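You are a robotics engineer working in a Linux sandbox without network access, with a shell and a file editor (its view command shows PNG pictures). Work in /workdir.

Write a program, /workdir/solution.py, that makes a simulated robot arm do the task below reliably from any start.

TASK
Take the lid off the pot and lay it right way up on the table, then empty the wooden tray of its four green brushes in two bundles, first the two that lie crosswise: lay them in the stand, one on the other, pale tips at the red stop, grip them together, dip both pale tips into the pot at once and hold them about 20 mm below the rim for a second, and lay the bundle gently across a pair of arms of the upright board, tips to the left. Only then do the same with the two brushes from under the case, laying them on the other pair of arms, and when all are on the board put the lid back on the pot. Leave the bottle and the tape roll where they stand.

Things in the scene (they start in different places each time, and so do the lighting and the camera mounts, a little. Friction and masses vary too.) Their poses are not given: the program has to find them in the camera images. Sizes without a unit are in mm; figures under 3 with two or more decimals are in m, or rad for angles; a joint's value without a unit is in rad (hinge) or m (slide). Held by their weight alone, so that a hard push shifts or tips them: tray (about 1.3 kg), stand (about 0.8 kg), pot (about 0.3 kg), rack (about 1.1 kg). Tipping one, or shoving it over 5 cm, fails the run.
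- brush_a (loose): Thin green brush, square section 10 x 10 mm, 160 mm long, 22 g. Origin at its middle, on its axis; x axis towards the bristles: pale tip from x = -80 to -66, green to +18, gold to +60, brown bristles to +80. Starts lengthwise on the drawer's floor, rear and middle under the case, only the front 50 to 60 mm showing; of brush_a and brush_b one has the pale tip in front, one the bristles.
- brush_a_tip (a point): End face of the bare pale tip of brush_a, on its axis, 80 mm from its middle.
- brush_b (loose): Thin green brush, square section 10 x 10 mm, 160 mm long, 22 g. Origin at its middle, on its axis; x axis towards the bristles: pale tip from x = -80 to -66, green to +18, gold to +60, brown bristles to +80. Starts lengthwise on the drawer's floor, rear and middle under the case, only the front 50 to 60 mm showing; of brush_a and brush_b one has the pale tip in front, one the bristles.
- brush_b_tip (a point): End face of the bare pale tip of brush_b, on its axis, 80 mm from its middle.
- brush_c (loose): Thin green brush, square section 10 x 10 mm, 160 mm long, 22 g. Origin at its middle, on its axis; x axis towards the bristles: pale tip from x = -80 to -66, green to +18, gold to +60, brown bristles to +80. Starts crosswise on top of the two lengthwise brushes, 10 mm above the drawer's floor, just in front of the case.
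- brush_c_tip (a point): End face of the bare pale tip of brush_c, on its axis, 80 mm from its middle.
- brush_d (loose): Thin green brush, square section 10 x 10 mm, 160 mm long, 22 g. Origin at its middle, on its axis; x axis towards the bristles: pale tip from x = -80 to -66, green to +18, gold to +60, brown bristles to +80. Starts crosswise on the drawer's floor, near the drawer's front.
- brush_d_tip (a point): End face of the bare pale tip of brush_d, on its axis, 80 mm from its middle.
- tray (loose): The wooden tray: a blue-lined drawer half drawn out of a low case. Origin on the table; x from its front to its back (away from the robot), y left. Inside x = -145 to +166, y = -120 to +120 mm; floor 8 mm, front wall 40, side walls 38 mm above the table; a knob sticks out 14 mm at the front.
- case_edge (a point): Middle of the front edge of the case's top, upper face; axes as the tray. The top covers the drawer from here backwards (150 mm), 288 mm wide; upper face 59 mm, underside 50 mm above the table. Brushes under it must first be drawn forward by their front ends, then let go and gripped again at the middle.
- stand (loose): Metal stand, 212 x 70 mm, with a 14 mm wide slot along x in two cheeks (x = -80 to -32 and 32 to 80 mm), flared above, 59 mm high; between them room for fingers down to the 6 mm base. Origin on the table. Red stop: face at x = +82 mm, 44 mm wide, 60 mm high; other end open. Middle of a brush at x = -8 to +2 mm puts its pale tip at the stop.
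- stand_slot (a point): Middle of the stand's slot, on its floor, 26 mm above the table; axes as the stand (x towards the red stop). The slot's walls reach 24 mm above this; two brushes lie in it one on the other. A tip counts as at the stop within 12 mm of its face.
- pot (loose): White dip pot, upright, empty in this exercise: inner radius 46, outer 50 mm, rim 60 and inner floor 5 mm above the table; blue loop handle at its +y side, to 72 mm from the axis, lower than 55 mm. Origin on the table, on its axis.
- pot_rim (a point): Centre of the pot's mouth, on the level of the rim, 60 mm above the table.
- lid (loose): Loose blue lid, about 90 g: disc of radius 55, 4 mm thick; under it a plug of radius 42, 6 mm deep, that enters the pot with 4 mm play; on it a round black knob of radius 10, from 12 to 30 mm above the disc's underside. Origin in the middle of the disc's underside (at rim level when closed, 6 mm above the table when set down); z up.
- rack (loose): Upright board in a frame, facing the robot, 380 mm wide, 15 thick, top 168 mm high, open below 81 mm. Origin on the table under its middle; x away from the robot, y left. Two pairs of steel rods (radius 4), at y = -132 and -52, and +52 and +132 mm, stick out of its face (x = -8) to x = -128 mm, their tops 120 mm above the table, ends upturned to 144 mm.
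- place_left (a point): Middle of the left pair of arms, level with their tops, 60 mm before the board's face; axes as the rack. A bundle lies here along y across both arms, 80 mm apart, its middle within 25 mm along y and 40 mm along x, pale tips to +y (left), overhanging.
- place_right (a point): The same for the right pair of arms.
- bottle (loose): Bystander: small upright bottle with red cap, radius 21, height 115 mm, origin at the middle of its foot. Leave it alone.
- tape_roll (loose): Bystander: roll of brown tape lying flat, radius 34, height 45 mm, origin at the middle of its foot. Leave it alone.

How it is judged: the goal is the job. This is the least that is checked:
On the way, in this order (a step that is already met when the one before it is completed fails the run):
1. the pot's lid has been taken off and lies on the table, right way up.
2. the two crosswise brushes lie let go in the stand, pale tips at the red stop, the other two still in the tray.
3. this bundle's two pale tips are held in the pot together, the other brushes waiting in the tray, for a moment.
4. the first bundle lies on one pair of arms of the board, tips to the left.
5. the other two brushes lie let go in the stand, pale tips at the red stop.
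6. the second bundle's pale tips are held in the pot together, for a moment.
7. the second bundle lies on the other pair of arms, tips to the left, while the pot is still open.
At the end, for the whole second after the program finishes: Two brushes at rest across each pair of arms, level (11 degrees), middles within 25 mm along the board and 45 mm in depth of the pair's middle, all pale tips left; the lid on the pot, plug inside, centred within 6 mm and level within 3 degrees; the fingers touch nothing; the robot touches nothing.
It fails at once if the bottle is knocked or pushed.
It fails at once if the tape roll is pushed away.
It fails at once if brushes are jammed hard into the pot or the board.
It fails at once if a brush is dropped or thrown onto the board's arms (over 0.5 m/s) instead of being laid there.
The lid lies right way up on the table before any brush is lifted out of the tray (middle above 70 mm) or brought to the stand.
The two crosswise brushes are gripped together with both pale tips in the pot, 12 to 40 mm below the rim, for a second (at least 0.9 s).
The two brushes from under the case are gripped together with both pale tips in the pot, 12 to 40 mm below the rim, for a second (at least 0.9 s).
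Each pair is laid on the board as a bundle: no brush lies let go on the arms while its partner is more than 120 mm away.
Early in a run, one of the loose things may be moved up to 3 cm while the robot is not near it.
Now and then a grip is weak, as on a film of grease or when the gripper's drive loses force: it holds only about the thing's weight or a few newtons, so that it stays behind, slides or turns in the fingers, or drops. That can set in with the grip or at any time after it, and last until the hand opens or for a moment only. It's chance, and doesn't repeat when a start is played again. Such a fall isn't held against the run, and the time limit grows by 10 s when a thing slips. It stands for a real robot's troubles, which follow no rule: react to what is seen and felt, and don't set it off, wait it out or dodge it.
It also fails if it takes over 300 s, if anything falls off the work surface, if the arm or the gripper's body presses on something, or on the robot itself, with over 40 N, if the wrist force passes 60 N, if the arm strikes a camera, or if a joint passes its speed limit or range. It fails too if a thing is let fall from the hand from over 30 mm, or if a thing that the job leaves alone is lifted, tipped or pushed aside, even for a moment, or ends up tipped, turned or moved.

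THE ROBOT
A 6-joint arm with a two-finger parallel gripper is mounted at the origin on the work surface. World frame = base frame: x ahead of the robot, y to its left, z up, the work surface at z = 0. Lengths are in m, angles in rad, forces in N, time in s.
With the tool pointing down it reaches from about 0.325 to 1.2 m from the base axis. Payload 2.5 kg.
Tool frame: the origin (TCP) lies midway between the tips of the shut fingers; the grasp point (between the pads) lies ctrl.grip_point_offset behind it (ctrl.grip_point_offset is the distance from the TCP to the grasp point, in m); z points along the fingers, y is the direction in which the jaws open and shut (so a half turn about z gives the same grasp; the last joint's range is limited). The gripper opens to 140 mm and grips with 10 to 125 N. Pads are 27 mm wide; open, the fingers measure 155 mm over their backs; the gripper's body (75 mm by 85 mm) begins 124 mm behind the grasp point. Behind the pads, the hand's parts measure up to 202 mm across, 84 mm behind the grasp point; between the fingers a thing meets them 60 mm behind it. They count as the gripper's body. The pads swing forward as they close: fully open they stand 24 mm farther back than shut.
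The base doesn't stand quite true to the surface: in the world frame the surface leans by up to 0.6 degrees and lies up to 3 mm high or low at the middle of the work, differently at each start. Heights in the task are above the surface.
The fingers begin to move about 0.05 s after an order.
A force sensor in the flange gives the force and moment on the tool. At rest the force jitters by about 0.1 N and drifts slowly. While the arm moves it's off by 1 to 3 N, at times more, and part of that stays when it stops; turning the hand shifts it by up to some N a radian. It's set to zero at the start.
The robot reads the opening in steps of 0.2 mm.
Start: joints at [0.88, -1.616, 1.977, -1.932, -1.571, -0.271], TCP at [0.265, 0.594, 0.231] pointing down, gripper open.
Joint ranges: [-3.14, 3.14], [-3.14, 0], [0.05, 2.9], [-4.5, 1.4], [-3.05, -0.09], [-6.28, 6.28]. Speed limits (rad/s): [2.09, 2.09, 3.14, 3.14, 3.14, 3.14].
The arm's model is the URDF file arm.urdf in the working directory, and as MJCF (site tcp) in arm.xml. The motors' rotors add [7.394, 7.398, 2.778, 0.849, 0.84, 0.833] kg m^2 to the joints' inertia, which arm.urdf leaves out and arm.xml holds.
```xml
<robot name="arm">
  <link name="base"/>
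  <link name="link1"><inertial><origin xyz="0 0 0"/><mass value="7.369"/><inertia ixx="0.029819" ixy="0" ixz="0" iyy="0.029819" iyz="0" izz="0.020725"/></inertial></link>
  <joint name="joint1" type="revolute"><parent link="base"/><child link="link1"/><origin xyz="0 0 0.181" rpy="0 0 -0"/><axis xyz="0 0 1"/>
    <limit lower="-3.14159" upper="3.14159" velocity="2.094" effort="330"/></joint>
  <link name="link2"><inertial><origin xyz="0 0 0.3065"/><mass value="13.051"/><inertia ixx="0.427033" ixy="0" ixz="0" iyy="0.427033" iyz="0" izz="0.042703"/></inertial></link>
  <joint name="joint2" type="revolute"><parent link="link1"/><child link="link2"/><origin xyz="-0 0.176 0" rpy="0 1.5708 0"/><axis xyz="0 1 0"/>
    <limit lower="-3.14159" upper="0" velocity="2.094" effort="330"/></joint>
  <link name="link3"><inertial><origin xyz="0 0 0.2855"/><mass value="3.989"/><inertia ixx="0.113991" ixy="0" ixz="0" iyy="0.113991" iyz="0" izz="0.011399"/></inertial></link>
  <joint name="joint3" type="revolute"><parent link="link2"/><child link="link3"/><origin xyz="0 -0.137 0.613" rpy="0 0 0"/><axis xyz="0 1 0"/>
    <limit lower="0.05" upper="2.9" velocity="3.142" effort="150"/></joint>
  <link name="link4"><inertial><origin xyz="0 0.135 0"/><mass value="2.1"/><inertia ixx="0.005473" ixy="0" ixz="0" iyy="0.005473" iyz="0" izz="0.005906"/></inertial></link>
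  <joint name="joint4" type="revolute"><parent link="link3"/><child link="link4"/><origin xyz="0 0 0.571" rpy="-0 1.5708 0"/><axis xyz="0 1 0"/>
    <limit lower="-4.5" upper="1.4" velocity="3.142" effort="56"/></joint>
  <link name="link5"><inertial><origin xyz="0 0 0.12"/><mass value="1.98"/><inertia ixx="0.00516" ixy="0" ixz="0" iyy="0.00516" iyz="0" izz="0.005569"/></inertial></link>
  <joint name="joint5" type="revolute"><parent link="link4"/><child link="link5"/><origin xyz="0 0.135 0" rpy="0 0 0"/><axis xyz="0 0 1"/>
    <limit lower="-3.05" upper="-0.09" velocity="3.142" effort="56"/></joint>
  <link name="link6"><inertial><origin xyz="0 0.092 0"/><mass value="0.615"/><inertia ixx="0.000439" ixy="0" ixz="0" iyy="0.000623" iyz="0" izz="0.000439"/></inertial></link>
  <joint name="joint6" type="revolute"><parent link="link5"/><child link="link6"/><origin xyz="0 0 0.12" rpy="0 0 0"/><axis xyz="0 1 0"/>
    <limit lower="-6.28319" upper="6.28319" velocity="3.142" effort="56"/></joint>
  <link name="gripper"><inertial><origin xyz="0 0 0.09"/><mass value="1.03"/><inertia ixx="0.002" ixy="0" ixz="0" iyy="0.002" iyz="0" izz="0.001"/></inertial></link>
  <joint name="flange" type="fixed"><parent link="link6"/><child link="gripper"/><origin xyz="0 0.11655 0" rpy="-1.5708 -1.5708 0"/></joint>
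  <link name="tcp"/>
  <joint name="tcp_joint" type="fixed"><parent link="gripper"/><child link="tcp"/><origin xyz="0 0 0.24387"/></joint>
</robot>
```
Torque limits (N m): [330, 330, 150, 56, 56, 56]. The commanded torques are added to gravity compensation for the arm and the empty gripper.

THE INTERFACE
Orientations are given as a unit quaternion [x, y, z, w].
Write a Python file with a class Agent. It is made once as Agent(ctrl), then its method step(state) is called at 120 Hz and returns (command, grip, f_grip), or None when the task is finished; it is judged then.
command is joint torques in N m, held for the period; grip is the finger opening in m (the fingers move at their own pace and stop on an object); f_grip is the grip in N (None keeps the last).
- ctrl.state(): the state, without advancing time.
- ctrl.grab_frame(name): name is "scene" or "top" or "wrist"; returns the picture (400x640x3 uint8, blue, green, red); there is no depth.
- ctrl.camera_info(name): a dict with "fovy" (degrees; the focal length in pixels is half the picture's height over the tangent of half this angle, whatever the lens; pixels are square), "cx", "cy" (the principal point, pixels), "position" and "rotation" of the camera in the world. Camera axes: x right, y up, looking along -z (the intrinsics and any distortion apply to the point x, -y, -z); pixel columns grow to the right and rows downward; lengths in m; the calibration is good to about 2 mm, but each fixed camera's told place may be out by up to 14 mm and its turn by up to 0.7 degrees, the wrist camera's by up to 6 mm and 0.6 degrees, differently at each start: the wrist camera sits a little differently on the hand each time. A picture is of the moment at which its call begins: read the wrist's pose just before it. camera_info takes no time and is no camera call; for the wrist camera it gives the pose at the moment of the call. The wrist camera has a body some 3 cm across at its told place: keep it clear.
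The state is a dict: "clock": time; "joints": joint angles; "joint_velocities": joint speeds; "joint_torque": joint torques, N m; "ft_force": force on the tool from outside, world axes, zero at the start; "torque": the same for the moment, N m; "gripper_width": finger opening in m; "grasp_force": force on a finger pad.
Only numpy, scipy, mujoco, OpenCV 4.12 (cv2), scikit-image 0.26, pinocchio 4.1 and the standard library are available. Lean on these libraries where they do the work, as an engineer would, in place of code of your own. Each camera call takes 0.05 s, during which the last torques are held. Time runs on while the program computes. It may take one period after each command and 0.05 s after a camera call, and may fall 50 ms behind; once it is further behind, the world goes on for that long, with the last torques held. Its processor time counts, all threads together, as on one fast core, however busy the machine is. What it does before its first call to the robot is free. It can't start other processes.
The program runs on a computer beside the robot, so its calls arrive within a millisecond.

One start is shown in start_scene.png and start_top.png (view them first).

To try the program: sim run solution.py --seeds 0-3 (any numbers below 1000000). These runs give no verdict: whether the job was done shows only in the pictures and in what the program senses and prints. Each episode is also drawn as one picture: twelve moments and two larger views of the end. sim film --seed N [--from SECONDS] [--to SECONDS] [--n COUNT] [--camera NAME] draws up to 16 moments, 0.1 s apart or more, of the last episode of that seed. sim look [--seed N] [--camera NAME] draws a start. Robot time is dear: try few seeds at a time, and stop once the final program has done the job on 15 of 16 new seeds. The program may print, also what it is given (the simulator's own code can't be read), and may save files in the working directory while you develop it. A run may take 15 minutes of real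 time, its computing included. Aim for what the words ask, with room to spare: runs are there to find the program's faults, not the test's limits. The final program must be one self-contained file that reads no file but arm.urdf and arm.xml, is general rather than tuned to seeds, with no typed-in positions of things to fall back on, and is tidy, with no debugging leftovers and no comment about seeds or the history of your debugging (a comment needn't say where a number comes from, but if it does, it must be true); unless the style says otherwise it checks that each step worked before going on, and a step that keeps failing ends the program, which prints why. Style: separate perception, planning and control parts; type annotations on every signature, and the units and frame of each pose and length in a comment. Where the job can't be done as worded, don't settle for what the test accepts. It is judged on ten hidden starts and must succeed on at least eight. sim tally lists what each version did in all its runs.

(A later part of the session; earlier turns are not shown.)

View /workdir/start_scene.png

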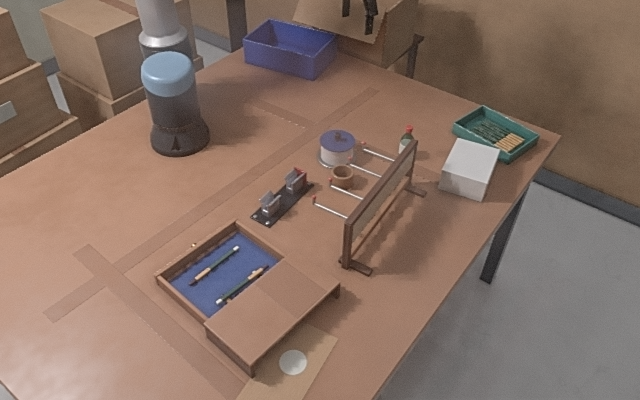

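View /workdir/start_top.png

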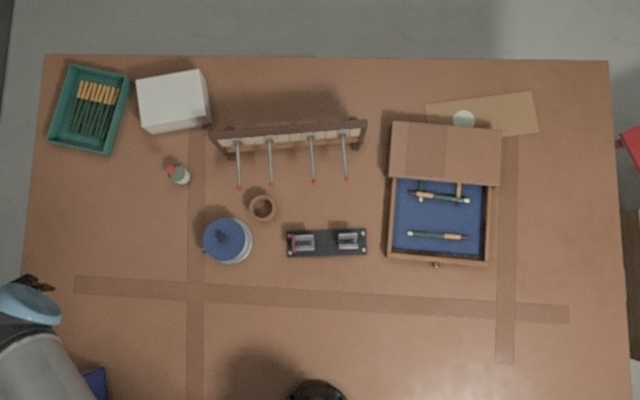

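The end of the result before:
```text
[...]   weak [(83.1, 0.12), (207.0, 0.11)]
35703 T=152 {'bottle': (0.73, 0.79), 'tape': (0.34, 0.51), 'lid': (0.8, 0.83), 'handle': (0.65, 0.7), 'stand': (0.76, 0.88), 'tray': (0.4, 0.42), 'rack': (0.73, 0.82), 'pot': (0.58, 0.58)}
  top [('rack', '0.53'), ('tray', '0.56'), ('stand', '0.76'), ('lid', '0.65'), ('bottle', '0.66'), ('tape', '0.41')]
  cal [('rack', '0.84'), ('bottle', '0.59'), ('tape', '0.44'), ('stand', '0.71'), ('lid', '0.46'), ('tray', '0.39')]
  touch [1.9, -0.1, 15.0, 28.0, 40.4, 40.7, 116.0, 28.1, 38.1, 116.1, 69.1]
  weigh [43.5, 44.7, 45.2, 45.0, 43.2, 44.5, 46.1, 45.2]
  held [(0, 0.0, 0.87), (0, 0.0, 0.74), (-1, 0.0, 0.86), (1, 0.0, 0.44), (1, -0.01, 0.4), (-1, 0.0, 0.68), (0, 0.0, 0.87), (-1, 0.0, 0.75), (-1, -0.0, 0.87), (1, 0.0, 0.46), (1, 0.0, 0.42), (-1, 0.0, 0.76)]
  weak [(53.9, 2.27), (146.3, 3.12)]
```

```bash
cd /workdir && grep -n -E "find_held|calibrate|>>" dev/d/r_60367.txt | head -30; grep -E "find_held|calibrate|>>" dev/d/r_43220.txt | head -20; cat dev/v.py; grep find_held dev/d/r_27925.txt dev/d/r_35703.txt
```

```text
8:11.79 [8] calibrate None cpu 0.03
9:11.79 [8] !!! 11.8 s: trying to calibrate the wrist camera: the views of the rack disagree
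10:11.79 [8] >> clear_hand
12:20.02 [15] calibrate (array([ 0.0033, -0.    ,  0.0023,  0.004 , -0.0052,  0.002 ]), array([ 0.7227,  0.0712,  0.0017, -0.0575,  0.    ,  0.0042])) cpu 0.06
22:30.80 [15] >> take_lid_off
30:35.27 [17] >> set_aside
38:40.98 [19] >> process_bundle
42:43.05 [21] >> add_brush
52:50.10 [23] >> lay_in_stand
53:53.24 [24] find_held_brush [-0.0003  0.     -0.      0.     -0.0653  0.    ] q=0.86 cpu 0.03
61:57.97 [26] >> add_brush
70:63.28 [28] >> lay_in_stand
71:64.55 [29] find_held_brush [-0.001  -0.     -0.      0.     -0.0002  0.    ] q=0.65 cpu 0.02
89:76.15 [36] find_held_brush [-0.0014  0.      0.      0.      0.0293  0.    ] q=0.74 cpu 0.02
90:76.15 [36] >> dip_bundle
93:78.85 [37] find_held_brush [-0.0001 -0.     -0.      0.     -0.3353 -0.    ] q=0.68 cpu 0.02
95:78.85 [37] >> clear_hand
96:78.85 [37] >> set_aside
100:82.36 [37] >> process_bundle
104:85.12 [39] >> add_brush
112:90.88 [41] >> lay_in_stand
113:92.70 [42] find_held_brush [-0.0004 -0.     -0.      0.     -0.0458 -0.    ] q=0.86 cpu 0.02
122:98.24 [44] >> add_brush
130:103.81 [46] >> lay_in_stand
131:105.65 [47] find_held_brush [-0.0009  0.     -0.      0.     -0.0005  0.    ] q=0.65 cpu 0.02
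149:117.25 [54] find_held_brush [-0.004  -0.      0.0007  0.      0.1745  0.    ] q=0.71 cpu 0.02
150:117.25 [54] >> dip_bundle
153:119.95 [55] find_held_brush [ 0.0023 -0.      0.0008  0.     -0.3244  0.    ] q=0.73 cpu 0.03
155:119.95 [55] >> clear_hand
156:119.95 [55] >> set_aside
11.72 [8] calibrate (array([ 0.0027,  0.0004,  0.0018, -0.0049, -0.0036,  0.0041]), array([ 0.7052,  0.0731, -0.0008, -0.0275,  0.    , -0.0009])) cpu 0.09
21.62 [8] >> take_lid_off
26.15 [10] >> set_aside
31.84 [12] >> process_bundle
34.11 [14] >> add_brush
41.08 [16] >> lay_in_stand
44.59 [17] find_held_brush [-0.0004 -0.      0.      0.      0.0368  0.    ] q=0.79 cpu 0.03
49.30 [19] >> add_brush
54.68 [21] >> lay_in_stand
55.92 [22] find_held_brush [ 0.0008  0.     -0.      0.      0.0421  0.    ] q=0.58 cpu 0.02
67.38 [29] find_held_brush [ 0.      0.      0.      0.     -0.0079  0.    ] q=0.77 cpu 0.02
67.38 [29] >> dip_bundle
70.08 [30] find_held_brush [-0.0126  0.     -0.0001  0.     -0.0093  0.    ] q=0.43 cpu 0.02
70.08 [30] >> clear_hand
70.08 [30] >> set_aside
74.98 [30] >> process_bundle
77.89 [32] >> add_brush
83.48 [34] >> lay_in_stand
85.27 [35] find_held_brush [-0.      0.     -0.      0.     -0.0004  0.    ] q=0.81 cpu 0.03
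89.86 [37] >> add_brush
import sys,pickle
sys.path.insert(0,'dev')
from lib import *
np.set_printoptions(precision=4,suppress=True,linewidth=220)
class C:
    def state(s): return dict(joints=np.array([0.88, -1.616, 1.977, -1.932, -1.571, -0.271]))
arm=Arm(C())
def load(i):
    R=pickle.load(open(f'dev/d/r_{i}.pkl','rb'))
    for s in R['shots']:
        if s['im'].ndim<3: s['im']=cv2.imdecode(s['im'],1)
    return R
def view(s):
    v=make_view(s['im'],s['ci'],s['table']); v.adjust(s['corr']*(s['name']=='wrist')); arm.table=s['table']; v.hand=arm.hand_pose(s['q'])
    if s['name']=='wrist': v.cover(v.hand,finger_boxes(s['w']),True)
    return v
def dots(im,v,name,pose,k=1):
    for p in v.project(outward(pose,OUTLINES[name][:,:3])): cv2.circle(im,tuple(((p+.5)*k-.5).round().astype(int)),1 if k>1 else 0,(0,255,0),-1)
def wire(im,v,frame,boxes,k=1,col=(255,0,255)):
    signs=np.array(list(itertools.product((-1,1),repeat=3)))
    for pose,half in boxes:
        P=((v.project(outward(frame,outward(pose,signs*half)))+.5)*k-.5).round().astype(int)
        for i in range(8):
            for b in (1,2,4):
                if not i&b: cv2.line(im,tuple(P[i]),tuple(P[i|b]),col,1)
def sheet(ims,c=2,f='pics/m.png'):
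    ims=list(ims)+[ims[0]*0]*(-len(ims)%c); cv2.imwrite(f,np.vstack([np.hstack(ims[i:i+c]) for i in range(0,len(ims),c)]))
if __name__=='__main__':
    R=load(sys.argv[1]); o=[]
    for k in map(int,sys.argv[2:]):
        s=R['shots'][k]; im=s['im'].copy(); cv2.putText(im,f"{k} t={s['t']:.1f}",(5,15),0,.5,(255,255,255),1); o.append(im)
    sheet(o,2 if len(o)<9 else 3)
dev/d/r_27925.txt:43.23 [17] find_held_brush [ 0.0002 -0.      0.      0.     -0.0018  0.    ] q=0.85 cpu 0.02
dev/d/r_27925.txt:54.53 [22] find_held_brush [-0.0004  0.      0.      0.      0.0012  0.    ] q=0.75 cpu 0.02
dev/d/r_27925.txt:66.22 [29] find_held_brush [-0.0016  0.     -0.0003  0.     -0.16    0.    ] q=0.76 cpu 0.03
dev/d/r_27925.txt:69.11 [30] find_held_brush [ 0.0022 -0.      0.      0.     -0.0006  0.    ] q=0.62 cpu 0.02
dev/d/r_27925.txt:70.93 [31] find_held_brush [-0.0002 -0.      0.      0.      0.0001  0.    ] q=0.77 cpu 0.02
dev/d/r_27925.txt:73.17 [32] find_held_brush [-0.0005  0.      0.      0.      0.0002  0.    ] q=0.72 cpu 0.02
dev/d/r_27925.txt:94.67 [41] find_held_brush [ 0.0001 -0.      0.      0.     -0.0024  0.    ] q=0.88 cpu 0.02
dev/d/r_27925.txt:114.29 [48] find_held_brush [-0.0002 -0.     -0.      0.     -0.      0.    ] q=0.75 cpu 0.03
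dev/d/r_27925.txt:125.91 [55] find_held_brush [-0.0011 -0.     -0.0002  0.     -0.1663  0.    ] q=0.77 cpu 0.02
dev/d/r_27925.txt:128.79 [56] find_held_brush [ 0.002  -0.     -0.      0.      0.0006  0.    ] q=0.64 cpu 0.02
dev/d/r_27925.txt:130.62 [57] find_held_brush [-0.0005 -0.     -0.      0.     -0.0019  0.    ] q=0.76 cpu 0.02
dev/d/r_27925.txt:132.78 [58] find_held_brush [-0.0001  0.     -0.      0.     -0.0002 -0.    ] q=0.78 cpu 0.03
dev/d/r_35703.txt:44.06 [17] find_held_brush [-0.0003  0.      0.      0.      0.0023  0.    ] q=0.87 cpu 0.03
dev/d/r_35703.txt:55.92 [22] find_held_brush [-0.0001 -0.      0.      0.      0.0011  0.    ] q=0.74 cpu 0.02
dev/d/r_35703.txt:67.20 [29] find_held_brush [-0.0006 -0.      0.      0.      0.0001  0.    ] q=0.86 cpu 0.02
dev/d/r_35703.txt:69.68 [30] find_held_brush [ 0.0006 -0.     -0.      0.      0.0003  0.    ] q=0.44 cpu 0.02
dev/d/r_35703.txt:71.50 [31] find_held_brush [ 0.0006 -0.      0.      0.     -0.0094  0.    ] q=0.40 cpu 0.02
dev/d/r_35703.txt:73.77 [32] find_held_brush [-0.0013 -0.      0.      0.      0.0005  0.    ] q=0.68 cpu 0.02
dev/d/r_35703.txt:96.30 [41] find_held_brush [-0.0004 -0.      0.      0.      0.0028  0.    ] q=0.87 cpu 0.02
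dev/d/r_35703.txt:116.21 [48] find_held_brush [-0.0006 -0.      0.      0.      0.0004  0.    ] q=0.75 cpu 0.03
dev/d/r_35703.txt:127.65 [55] find_held_brush [-0.0007 -0.     -0.      0.     -0.0011  0.    ] q=0.87 cpu 0.02
dev/d/r_35703.txt:130.13 [56] find_held_brush [ 0.0006 -0.     -0.      0.      0.0013  0.    ] q=0.46 cpu 0.02
dev/d/r_35703.txt:131.95 [57] find_held_brush [ 0.0008 -0.     -0.      0.      0.0006  0.    ] q=0.42 cpu 0.03
dev/d/r_35703.txt:134.11 [58] find_held_brush [-0.0009 -0.      0.      0.      0.0006 -0.    ] q=0.76 cpu 0.03
```

```bash
cd /workdir && python3 dev/v.py 60367 29 36 37 54 && cp pics/m.png pics/m1.png && python3 dev/v.py 43220 22 29 30 17 && cp pics/m.png pics/m2.png; python3 dev/v.py 60367 1 2 3 4 5 6 7 0 8; cp pics/m.png pics/m3.png
```

View /workdir/pics/m1.png

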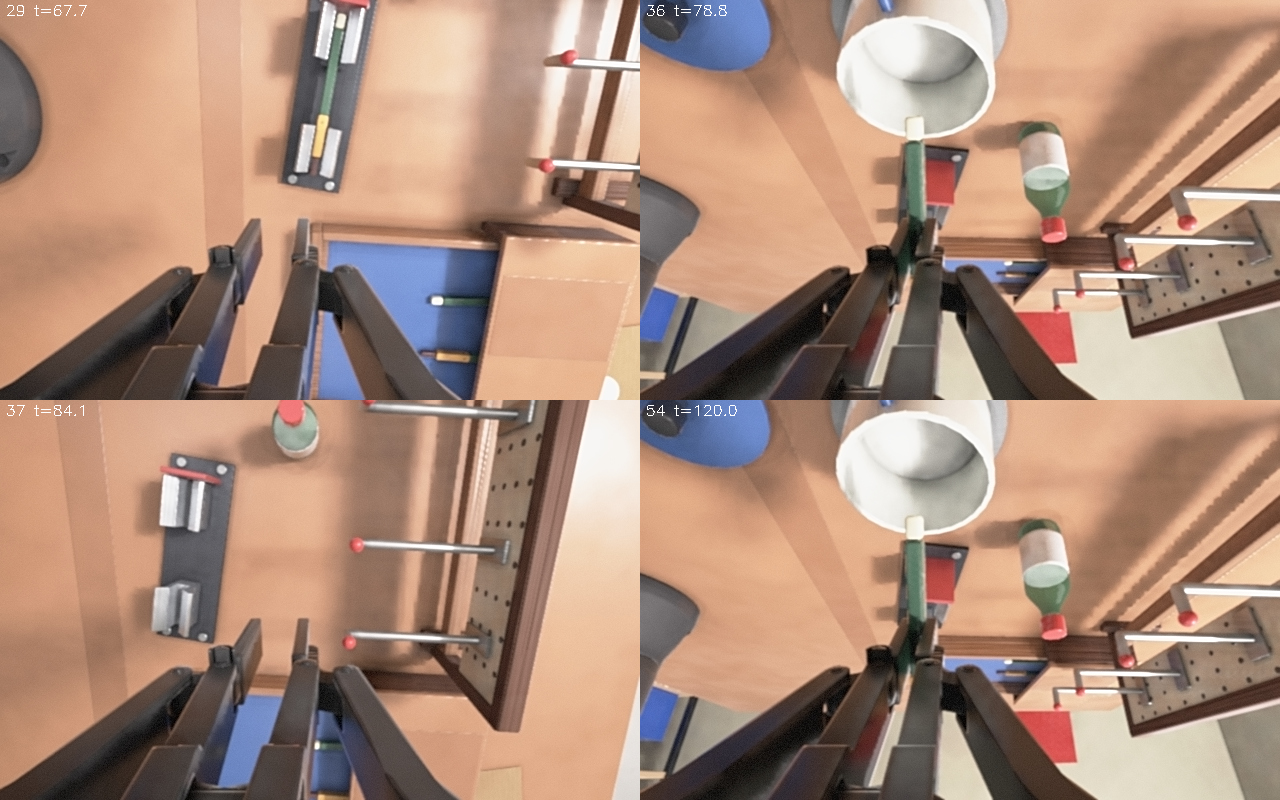

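View /workdir/pics/m2.png

View /workdir/pics/m3.png

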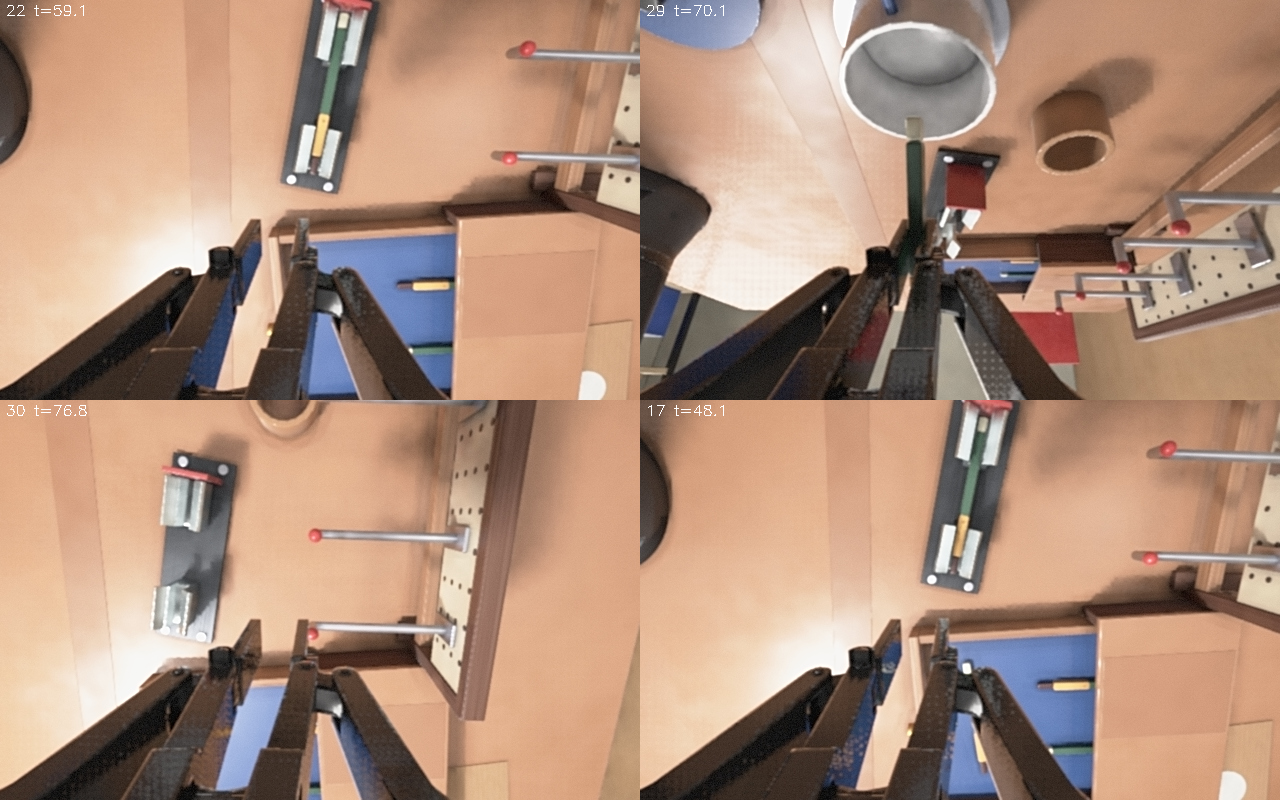

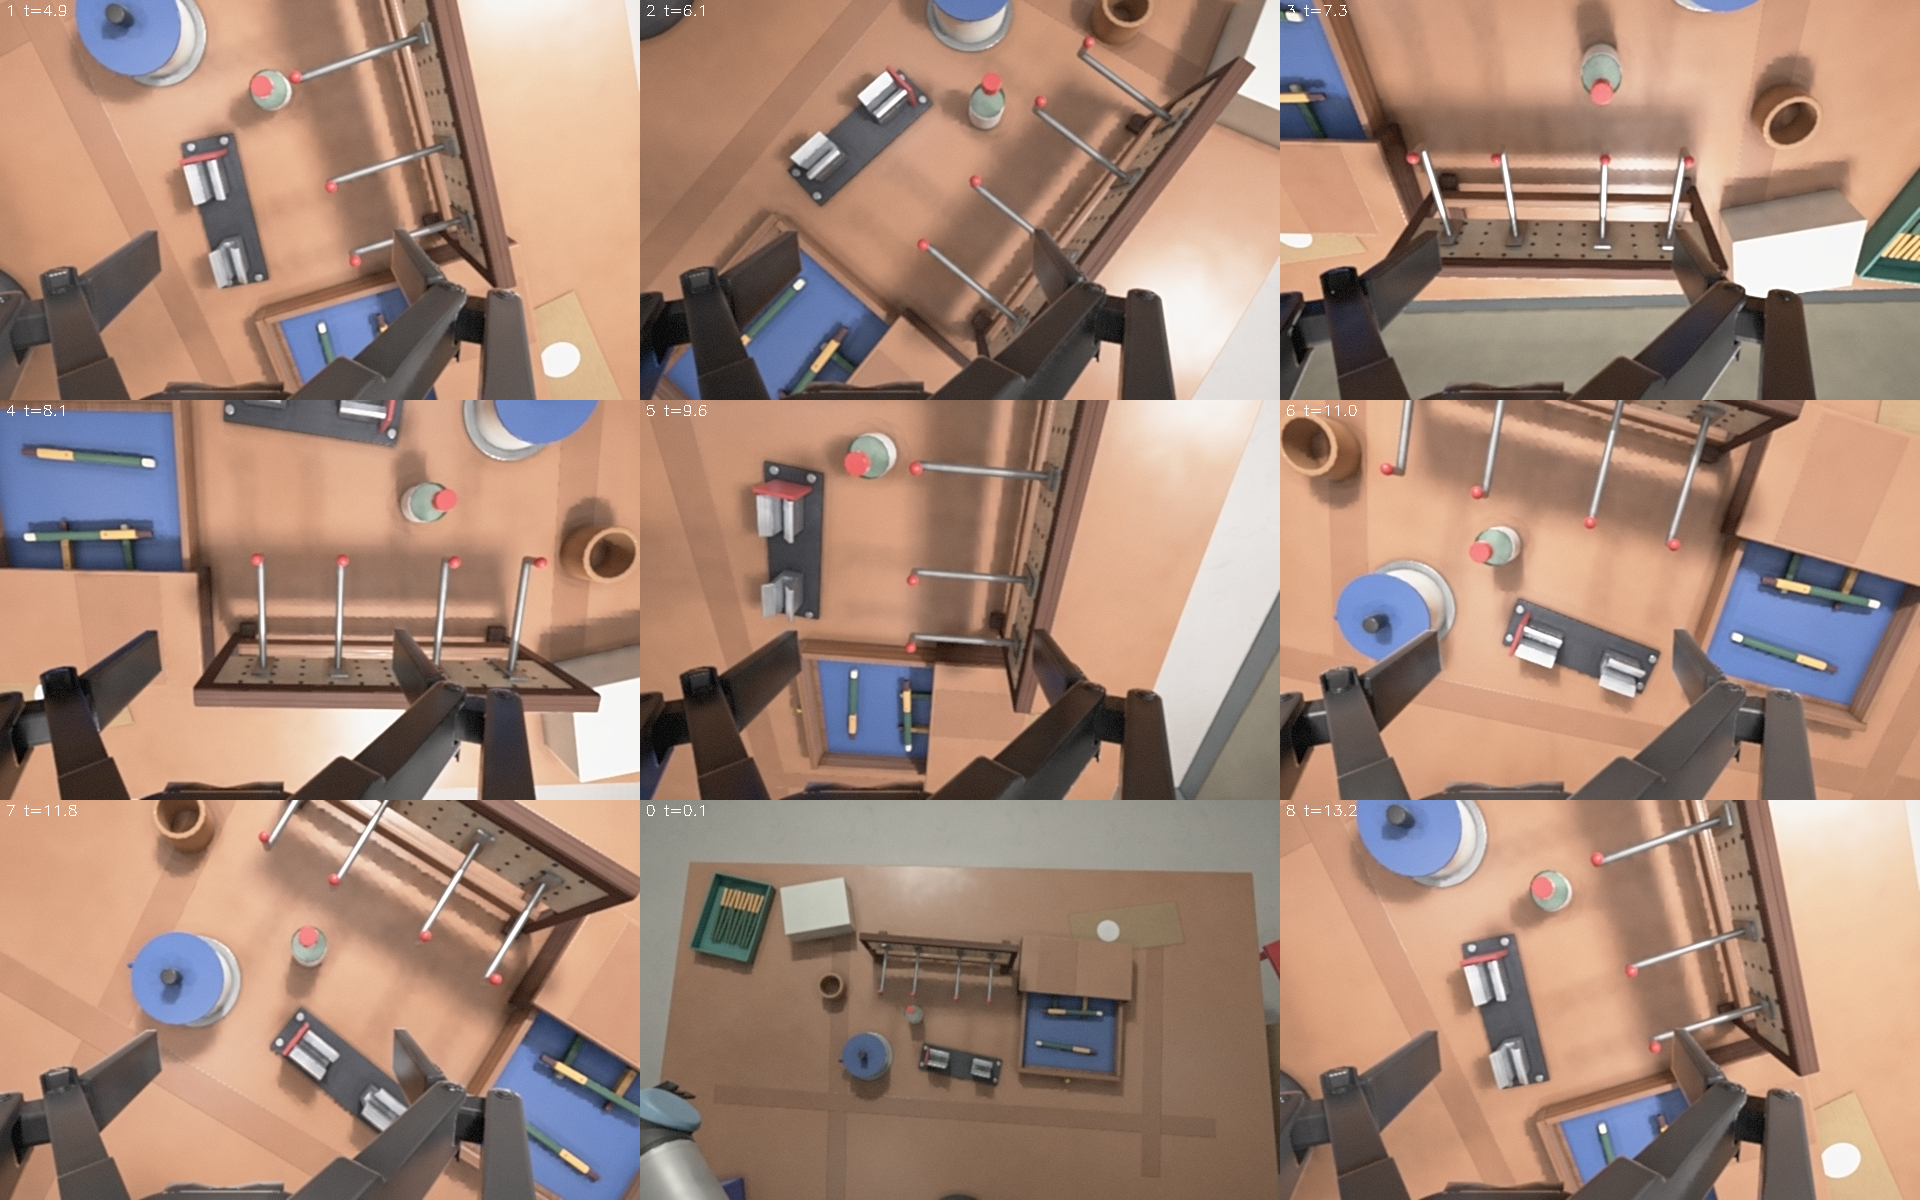

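```bash
cd /workdir && ls dev/d/*.pkl; cat > dev/t5.py <<'E'
import sys,glob,re
sys.path.insert(0,'dev')
from v import *
import pickle
items=[]
for f in sorted(glob.glob('dev/d/r_*.pkl')):
    i=f[-9:-4]; R=load(i); phase=None
    for t,k,e in R['ev']:
        if e.startswith('>>'): phase=e.split()[1]
        if e.startswith('weigh'): lastw=t
        if e.startswith('find_held'):
            s=R['shots'][k-1]
            prev=[x for x in R['ev'] if x[0]<=t and (x[2].startswith('grip') or x[2].startswith('>> lay_in'))][-1]
            kind='brush' if prev[2].startswith('>>') else 'bundle'
            items.append((i,k-1,kind,s,e))
pickle.dump(items,open('dev/held.pkl','wb')); print(len(items))
for it in items: print(it[0],it[1],it[2],it[4][16:])
E
python3 dev/t5.py | awk '{print}' | head -150
```

```text
dev/d/probe.pkl
dev/d/r_07683.pkl
dev/d/r_08469.pkl
dev/d/r_1.pkl
dev/d/r_27925.pkl
dev/d/r_35703.pkl
dev/d/r_37036.pkl
dev/d/r_43220.pkl
dev/d/r_49834.pkl
dev/d/r_60367.pkl
dev/d/r_61772.pkl
dev/d/sv_467459.pkl
Traceback (most recent call last):
  File "/workdir/dev/t5.py", line 7, in <module>
    i=f[-9:-4]; R=load(i); phase=None
                  ~~~~^^^
  File "/workdir/dev/v.py", line 9, in load
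    R=pickle.load(open(f'dev/d/r_{i}.pkl','rb'))
                  ~~~~^^^^^^^^^^^^^^^^^^^^^^^^^
FileNotFoundError: [Errno 2] No such file or directory: 'dev/d/r_d/r_1.pkl'
```

```bash
cd /workdir && sed -i "s/r_\*.pkl/r_?????.pkl/" dev/t5.py && python3 dev/t5.py | head -170
```

```text
123
07683 22 brush [-0.0004  0.      0.      0.      0.0005 -0.    ] q=0.91 cpu 0.03
07683 29 brush [-0.0002  0.      0.      0.      0.0002 -0.    ] q=0.75 cpu 0.02
07683 36 bundle [-0. -0.  0.  0.  0. -0.] q=0.90 cpu 0.02
07683 37 bundle [ 0.0012 -0.      0.      0.     -0.0016  0.    ] q=0.68 cpu 0.03
07683 42 brush [-0.0004  0.     -0.      0.     -0.0003  0.    ] q=0.90 cpu 0.02
07683 49 brush [-0.0003  0.      0.      0.      0.0019  0.    ] q=0.76 cpu 0.02
07683 56 bundle [-0.0001 -0.      0.      0.      0.0002  0.    ] q=0.90 cpu 0.02
07683 57 bundle [ 0.0014 -0.      0.      0.     -0.0037 -0.    ] q=0.66 cpu 0.03
07683 58 bundle [-0.0001 -0.      0.      0.      0.0003  0.    ] q=0.65 cpu 0.03
07683 59 bundle [-0.0012 -0.      0.      0.      0.0018 -0.    ] q=0.84 cpu 0.03
08469 22 brush [-0.0004 -0.      0.      0.      0.0376  0.    ] q=0.89 cpu 0.03
08469 27 brush [-0.0003 -0.      0.      0.      0.0639  0.    ] q=0.73 cpu 0.02
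08469 34 bundle [-0.0001  0.     -0.      0.     -0.0633  0.    ] q=0.87 cpu 0.03
08469 35 bundle [ 0.     -0.     -0.     -0.      0.0004  0.    ] q=0.58 cpu 0.02
08469 36 bundle [ 0.0001 -0.      0.      0.     -0.0718  0.    ] q=0.74 cpu 0.03
08469 37 bundle [ 0.0005 -0.      0.      0.     -0.0291  0.    ] q=0.71 cpu 0.02
27925 16 brush [ 0.0002 -0.      0.      0.     -0.0018  0.    ] q=0.85 cpu 0.02
27925 21 brush [-0.0004  0.      0.      0.      0.0012  0.    ] q=0.75 cpu 0.02
27925 28 bundle [-0.0016  0.     -0.0003  0.     -0.16    0.    ] q=0.76 cpu 0.03
27925 29 bundle [ 0.0022 -0.      0.      0.     -0.0006  0.    ] q=0.62 cpu 0.02
27925 30 bundle [-0.0002 -0.      0.      0.      0.0001  0.    ] q=0.77 cpu 0.02
27925 31 bundle [-0.0005  0.      0.      0.      0.0002  0.    ] q=0.72 cpu 0.02
27925 40 brush [ 0.0001 -0.      0.      0.     -0.0024  0.    ] q=0.88 cpu 0.02
27925 47 brush [-0.0002 -0.     -0.      0.     -0.      0.    ] q=0.75 cpu 0.03
27925 54 bundle [-0.0011 -0.     -0.0002  0.     -0.1663  0.    ] q=0.77 cpu 0.02
27925 55 bundle [ 0.002  -0.     -0.      0.      0.0006  0.    ] q=0.64 cpu 0.02
27925 56 bundle [-0.0005 -0.     -0.      0.     -0.0019  0.    ] q=0.76 cpu 0.02
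27925 57 bundle [-0.0001  0.     -0.      0.     -0.0002 -0.    ] q=0.78 cpu 0.03
35703 16 brush [-0.0003  0.      0.      0.      0.0023  0.    ] q=0.87 cpu 0.03
35703 21 brush [-0.0001 -0.      0.      0.      0.0011  0.    ] q=0.74 cpu 0.02
35703 28 bundle [-0.0006 -0.      0.      0.      0.0001  0.    ] q=0.86 cpu 0.02
35703 29 bundle [ 0.0006 -0.     -0.      0.      0.0003  0.    ] q=0.44 cpu 0.02
35703 30 bundle [ 0.0006 -0.      0.      0.     -0.0094  0.    ] q=0.40 cpu 0.02
35703 31 bundle [-0.0013 -0.      0.      0.      0.0005  0.    ] q=0.68 cpu 0.02
35703 40 brush [-0.0004 -0.      0.      0.      0.0028  0.    ] q=0.87 cpu 0.02
35703 47 brush [-0.0006 -0.      0.      0.      0.0004  0.    ] q=0.75 cpu 0.03
35703 54 bundle [-0.0007 -0.     -0.      0.     -0.0011  0.    ] q=0.87 cpu 0.02
35703 55 bundle [ 0.0006 -0.     -0.      0.      0.0013  0.    ] q=0.46 cpu 0.02
35703 56 bundle [ 0.0008 -0.     -0.      0.      0.0006  0.    ] q=0.42 cpu 0.03
35703 57 bundle [-0.0009 -0.      0.      0.      0.0006 -0.    ] q=0.76 cpu 0.03
37036 24 brush [-0.0012 -0.     -0.      0.     -0.0067  0.    ] q=0.89 cpu 0.03
37036 29 brush [-0.0007  0.      0.      0.      0.0021 -0.    ] q=0.72 cpu 0.03
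37036 36 bundle [-0.0019 -0.     -0.0004  0.     -0.1835  0.    ] q=0.79 cpu 0.02
37036 43 brush [-0.0008 -0.     -0.      0.     -0.0082 -0.    ] q=0.88 cpu 0.04
37036 52 brush [-0.001   0.     -0.      0.     -0.0004  0.    ] q=0.73 cpu 0.03
37036 59 bundle [-0.0002  0.     -0.      0.     -0.0126  0.    ] q=0.87 cpu 0.02
37036 60 bundle [ 0.0014  0.      0.0001  0.     -0.0669 -0.    ] q=0.65 cpu 0.03
37036 61 bundle [ 0.0002 -0.      0.      0.     -0.0775  0.    ] q=0.64 cpu 0.02
37036 62 bundle [-0.0014  0.     -0.0001  0.     -0.0358  0.    ] q=0.87 cpu 0.03
43220 16 brush [-0.0004 -0.      0.      0.      0.0368  0.    ] q=0.79 cpu 0.03
43220 21 brush [ 0.0008  0.     -0.      0.      0.0421  0.    ] q=0.58 cpu 0.02
43220 28 bundle [ 0.      0.      0.      0.     -0.0079  0.    ] q=0.77 cpu 0.02
43220 29 bundle [-0.0126  0.     -0.0001  0.     -0.0093  0.    ] q=0.43 cpu 0.02
43220 34 brush [-0.      0.     -0.      0.     -0.0004  0.    ] q=0.81 cpu 0.03
43220 39 brush [ 0.0004 -0.     -0.      0.      0.0617  0.    ] q=0.60 cpu 0.02
43220 46 bundle [ 0.0002  0.      0.      0.     -0.      0.    ] q=0.78 cpu 0.03
43220 47 bundle [-0.0127  0.      0.     -0.      0.0002  0.    ] q=0.42 cpu 0.02
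43220 52 brush [-0.0009  0.      0.      0.      0.0428 -0.    ] q=0.79 cpu 0.03
43220 57 brush [ 0.0007 -0.     -0.      0.      0.0365  0.    ] q=0.58 cpu 0.02
43220 64 bundle [ 0.      0.      0.      0.     -0.0001  0.    ] q=0.77 cpu 0.03
43220 65 bundle [-0.0125  0.     -0.      0.     -0.0026  0.    ] q=0.42 cpu 0.02
43220 70 brush [-0.0002  0.      0.      0.      0.0249  0.    ] q=0.78 cpu 0.03
43220 75 brush [-0.      0.      0.      0.      0.0539 -0.    ] q=0.60 cpu 0.03
43220 82 bundle [-0.    -0.    -0.     0.    -0.008  0.   ] q=0.76 cpu 0.02
43220 83 bundle [-0.0123  0.     -0.0001  0.     -0.0062 -0.    ] q=0.42 cpu 0.03
43220 88 brush [-0.0001 -0.      0.      0.      0.      0.    ] q=0.81 cpu 0.03
43220 93 brush [ 0.0003  0.     -0.      0.      0.0614 -0.    ] q=0.59 cpu 0.03
43220 100 bundle [ 0.0001  0.      0.      0.     -0.0008  0.    ] q=0.75 cpu 0.03
43220 101 bundle [-0.0128 -0.     -0.0002  0.     -0.0171  0.    ] q=0.42 cpu 0.03
43220 106 brush [ 0.0001  0.     -0.      0.      0.0064  0.    ] q=0.80 cpu 0.03
43220 111 brush [ 0.0002 -0.     -0.      0.      0.0534  0.    ] q=0.61 cpu 0.02
43220 118 bundle [ 0.0001  0.     -0.      0.      0.0003  0.    ] q=0.76 cpu 0.03
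43220 119 bundle [-0.0122 -0.     -0.0001  0.     -0.0057  0.    ] q=0.43 cpu 0.03
49834 16 brush [ 0.0005 -0.     -0.      0.      0.0003  0.    ] q=0.91 cpu 0.02
49834 21 brush [-0.0007 -0.      0.      0.      0.001   0.    ] q=0.80 cpu 0.03
49834 28 bundle [-0.0014 -0.      0.      0.      0.0326  0.    ] q=0.77 cpu 0.02
49834 33 brush [-0.0007 -0.      0.      0.      0.0115  0.    ] q=0.79 cpu 0.03
49834 40 bundle [-0.0017  0.      0.      0.      0.0062 -0.    ] q=0.91 cpu 0.03
49834 41 bundle [ 0.0035 -0.     -0.      0.      0.0012  0.    ] q=0.65 cpu 0.03
49834 42 bundle [ 0. -0. -0.  0.  0.  0.] q=0.62 cpu 0.02
49834 43 bundle [-0.0043 -0.      0.0002  0.      0.0549  0.    ] q=0.79 cpu 0.03
49834 52 brush [-0.0009  0.      0.      0.      0.0001  0.    ] q=0.92 cpu 0.03
49834 59 brush [-0.0017 -0.      0.      0.      0.0041 -0.    ] q=0.79 cpu 0.02
49834 66 brush [-0.0013  0.      0.      0.      0.0213  0.    ] q=0.76 cpu 0.03
49834 73 bundle [-0.0012  0.      0.      0.      0.0016  0.    ] q=0.92 cpu 0.03
49834 74 bundle [ 0.003  -0.     -0.      0.      0.0007  0.    ] q=0.64 cpu 0.02
49834 75 bundle [-0.005   0.      0.0006  0.      0.1288  0.    ] q=0.59 cpu 0.03
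49834 76 bundle [ 0.002   0.     -0.0001  0.      0.0511 -0.    ] q=0.78 cpu 0.03
60367 23 brush [-0.0003  0.     -0.      0.     -0.0653  0.    ] q=0.86 cpu 0.03
60367 28 brush [-0.001  -0.     -0.      0.     -0.0002  0.    ] q=0.65 cpu 0.02
60367 35 bundle [-0.0014  0.      0.      0.      0.0293  0.    ] q=0.74 cpu 0.02
60367 36 bundle [-0.0001 -0.     -0.      0.     -0.3353 -0.    ] q=0.68 cpu 0.02
60367 41 brush [-0.0004 -0.     -0.      0.     -0.0458 -0.    ] q=0.86 cpu 0.02
60367 46 brush [-0.0009  0.     -0.      0.     -0.0005  0.    ] q=0.65 cpu 0.02
60367 53 bundle [-0.004  -0.      0.0007  0.      0.1745  0.    ] q=0.71 cpu 0.02
60367 54 bundle [ 0.0023 -0.      0.0008  0.     -0.3244  0.    ] q=0.73 cpu 0.03
60367 59 brush [ 0.0003  0.      0.      0.     -0.0568  0.    ] q=0.85 cpu 0.03
60367 64 brush [-0.0014 -0.     -0.      0.     -0.0007 -0.    ] q=0.66 cpu 0.02
60367 71 bundle [-0.0017  0.      0.0001  0.      0.0468 -0.    ] q=0.73 cpu 0.02
60367 72 bundle [ 0.0002 -0.      0.0001  0.     -0.2971  0.    ] q=0.69 cpu 0.02
60367 77 brush [-0.0003  0.     -0.      0.     -0.0678  0.    ] q=0.85 cpu 0.02
60367 82 brush [-0.0014 -0.     -0.      0.     -0.0002  0.    ] q=0.65 cpu 0.02
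60367 89 bundle [-0.0009 -0.     -0.      0.     -0.037  -0.    ] q=0.80 cpu 0.02
60367 90 bundle [-0.0005  0.     -0.0002  0.     -0.3184  0.    ] q=0.70 cpu 0.03
60367 95 brush [ 0.0003  0.      0.      0.     -0.0727  0.    ] q=0.85 cpu 0.02
60367 100 brush [-0.0014  0.      0.      0.      0.0009  0.    ] q=0.65 cpu 0.02
60367 107 bundle [-0.0015  0.      0.0001  0.      0.0514 -0.    ] q=0.71 cpu 0.03
60367 108 bundle [-0.      0.     -0.      0.     -0.3229 -0.    ] q=0.69 cpu 0.03
60367 113 brush [-0.0002 -0.     -0.      0.     -0.0705  0.    ] q=0.85 cpu 0.03
60367 118 brush [-0.0014 -0.     -0.      0.     -0.0018  0.    ] q=0.64 cpu 0.03
60367 125 bundle [-0.001   0.     -0.      0.     -0.0258 -0.    ] q=0.80 cpu 0.02
60367 126 bundle [-0.0005 -0.     -0.0002  0.     -0.3306  0.    ] q=0.69 cpu 0.03
61772 22 brush [0. 0. 0. 0. 0. 0.] q=0.76 cpu 0.02
61772 31 brush [ 0.0002  0.     -0.      0.      0.0029  0.    ] q=0.68 cpu 0.02
61772 38 bundle [ 0.0007 -0.     -0.     -0.      0.0003  0.    ] q=0.74 cpu 0.03
61772 39 bundle [ 0.0008 -0.      0.      0.     -0.0069 -0.    ] q=0.55 cpu 0.03
61772 40 bundle [-0.0006 -0.     -0.      0.     -0.0016  0.    ] q=0.74 cpu 0.02
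61772 53 brush [ 0.0003  0.     -0.      0.      0.0009  0.    ] q=0.79 cpu 0.03
61772 58 brush [ 0.0005 -0.     -0.      0.      0.0018  0.    ] q=0.65 cpu 0.03
61772 65 bundle [ 0.0004 -0.      0.      0.     -0.0007  0.    ] q=0.72 cpu 0.03
61772 66 bundle [ 0.0015 -0.      0.0001  0.     -0.0409  0.    ] q=0.61 cpu 0.03
61772 67 bundle [ 0.0001 -0.      0.      0.     -0.0313  0.    ] q=0.75 cpu 0.03
61772 68 bundle [-0.001   0.      0.     -0.      0.0085  0.    ] q=0.61 cpu 0.03
```

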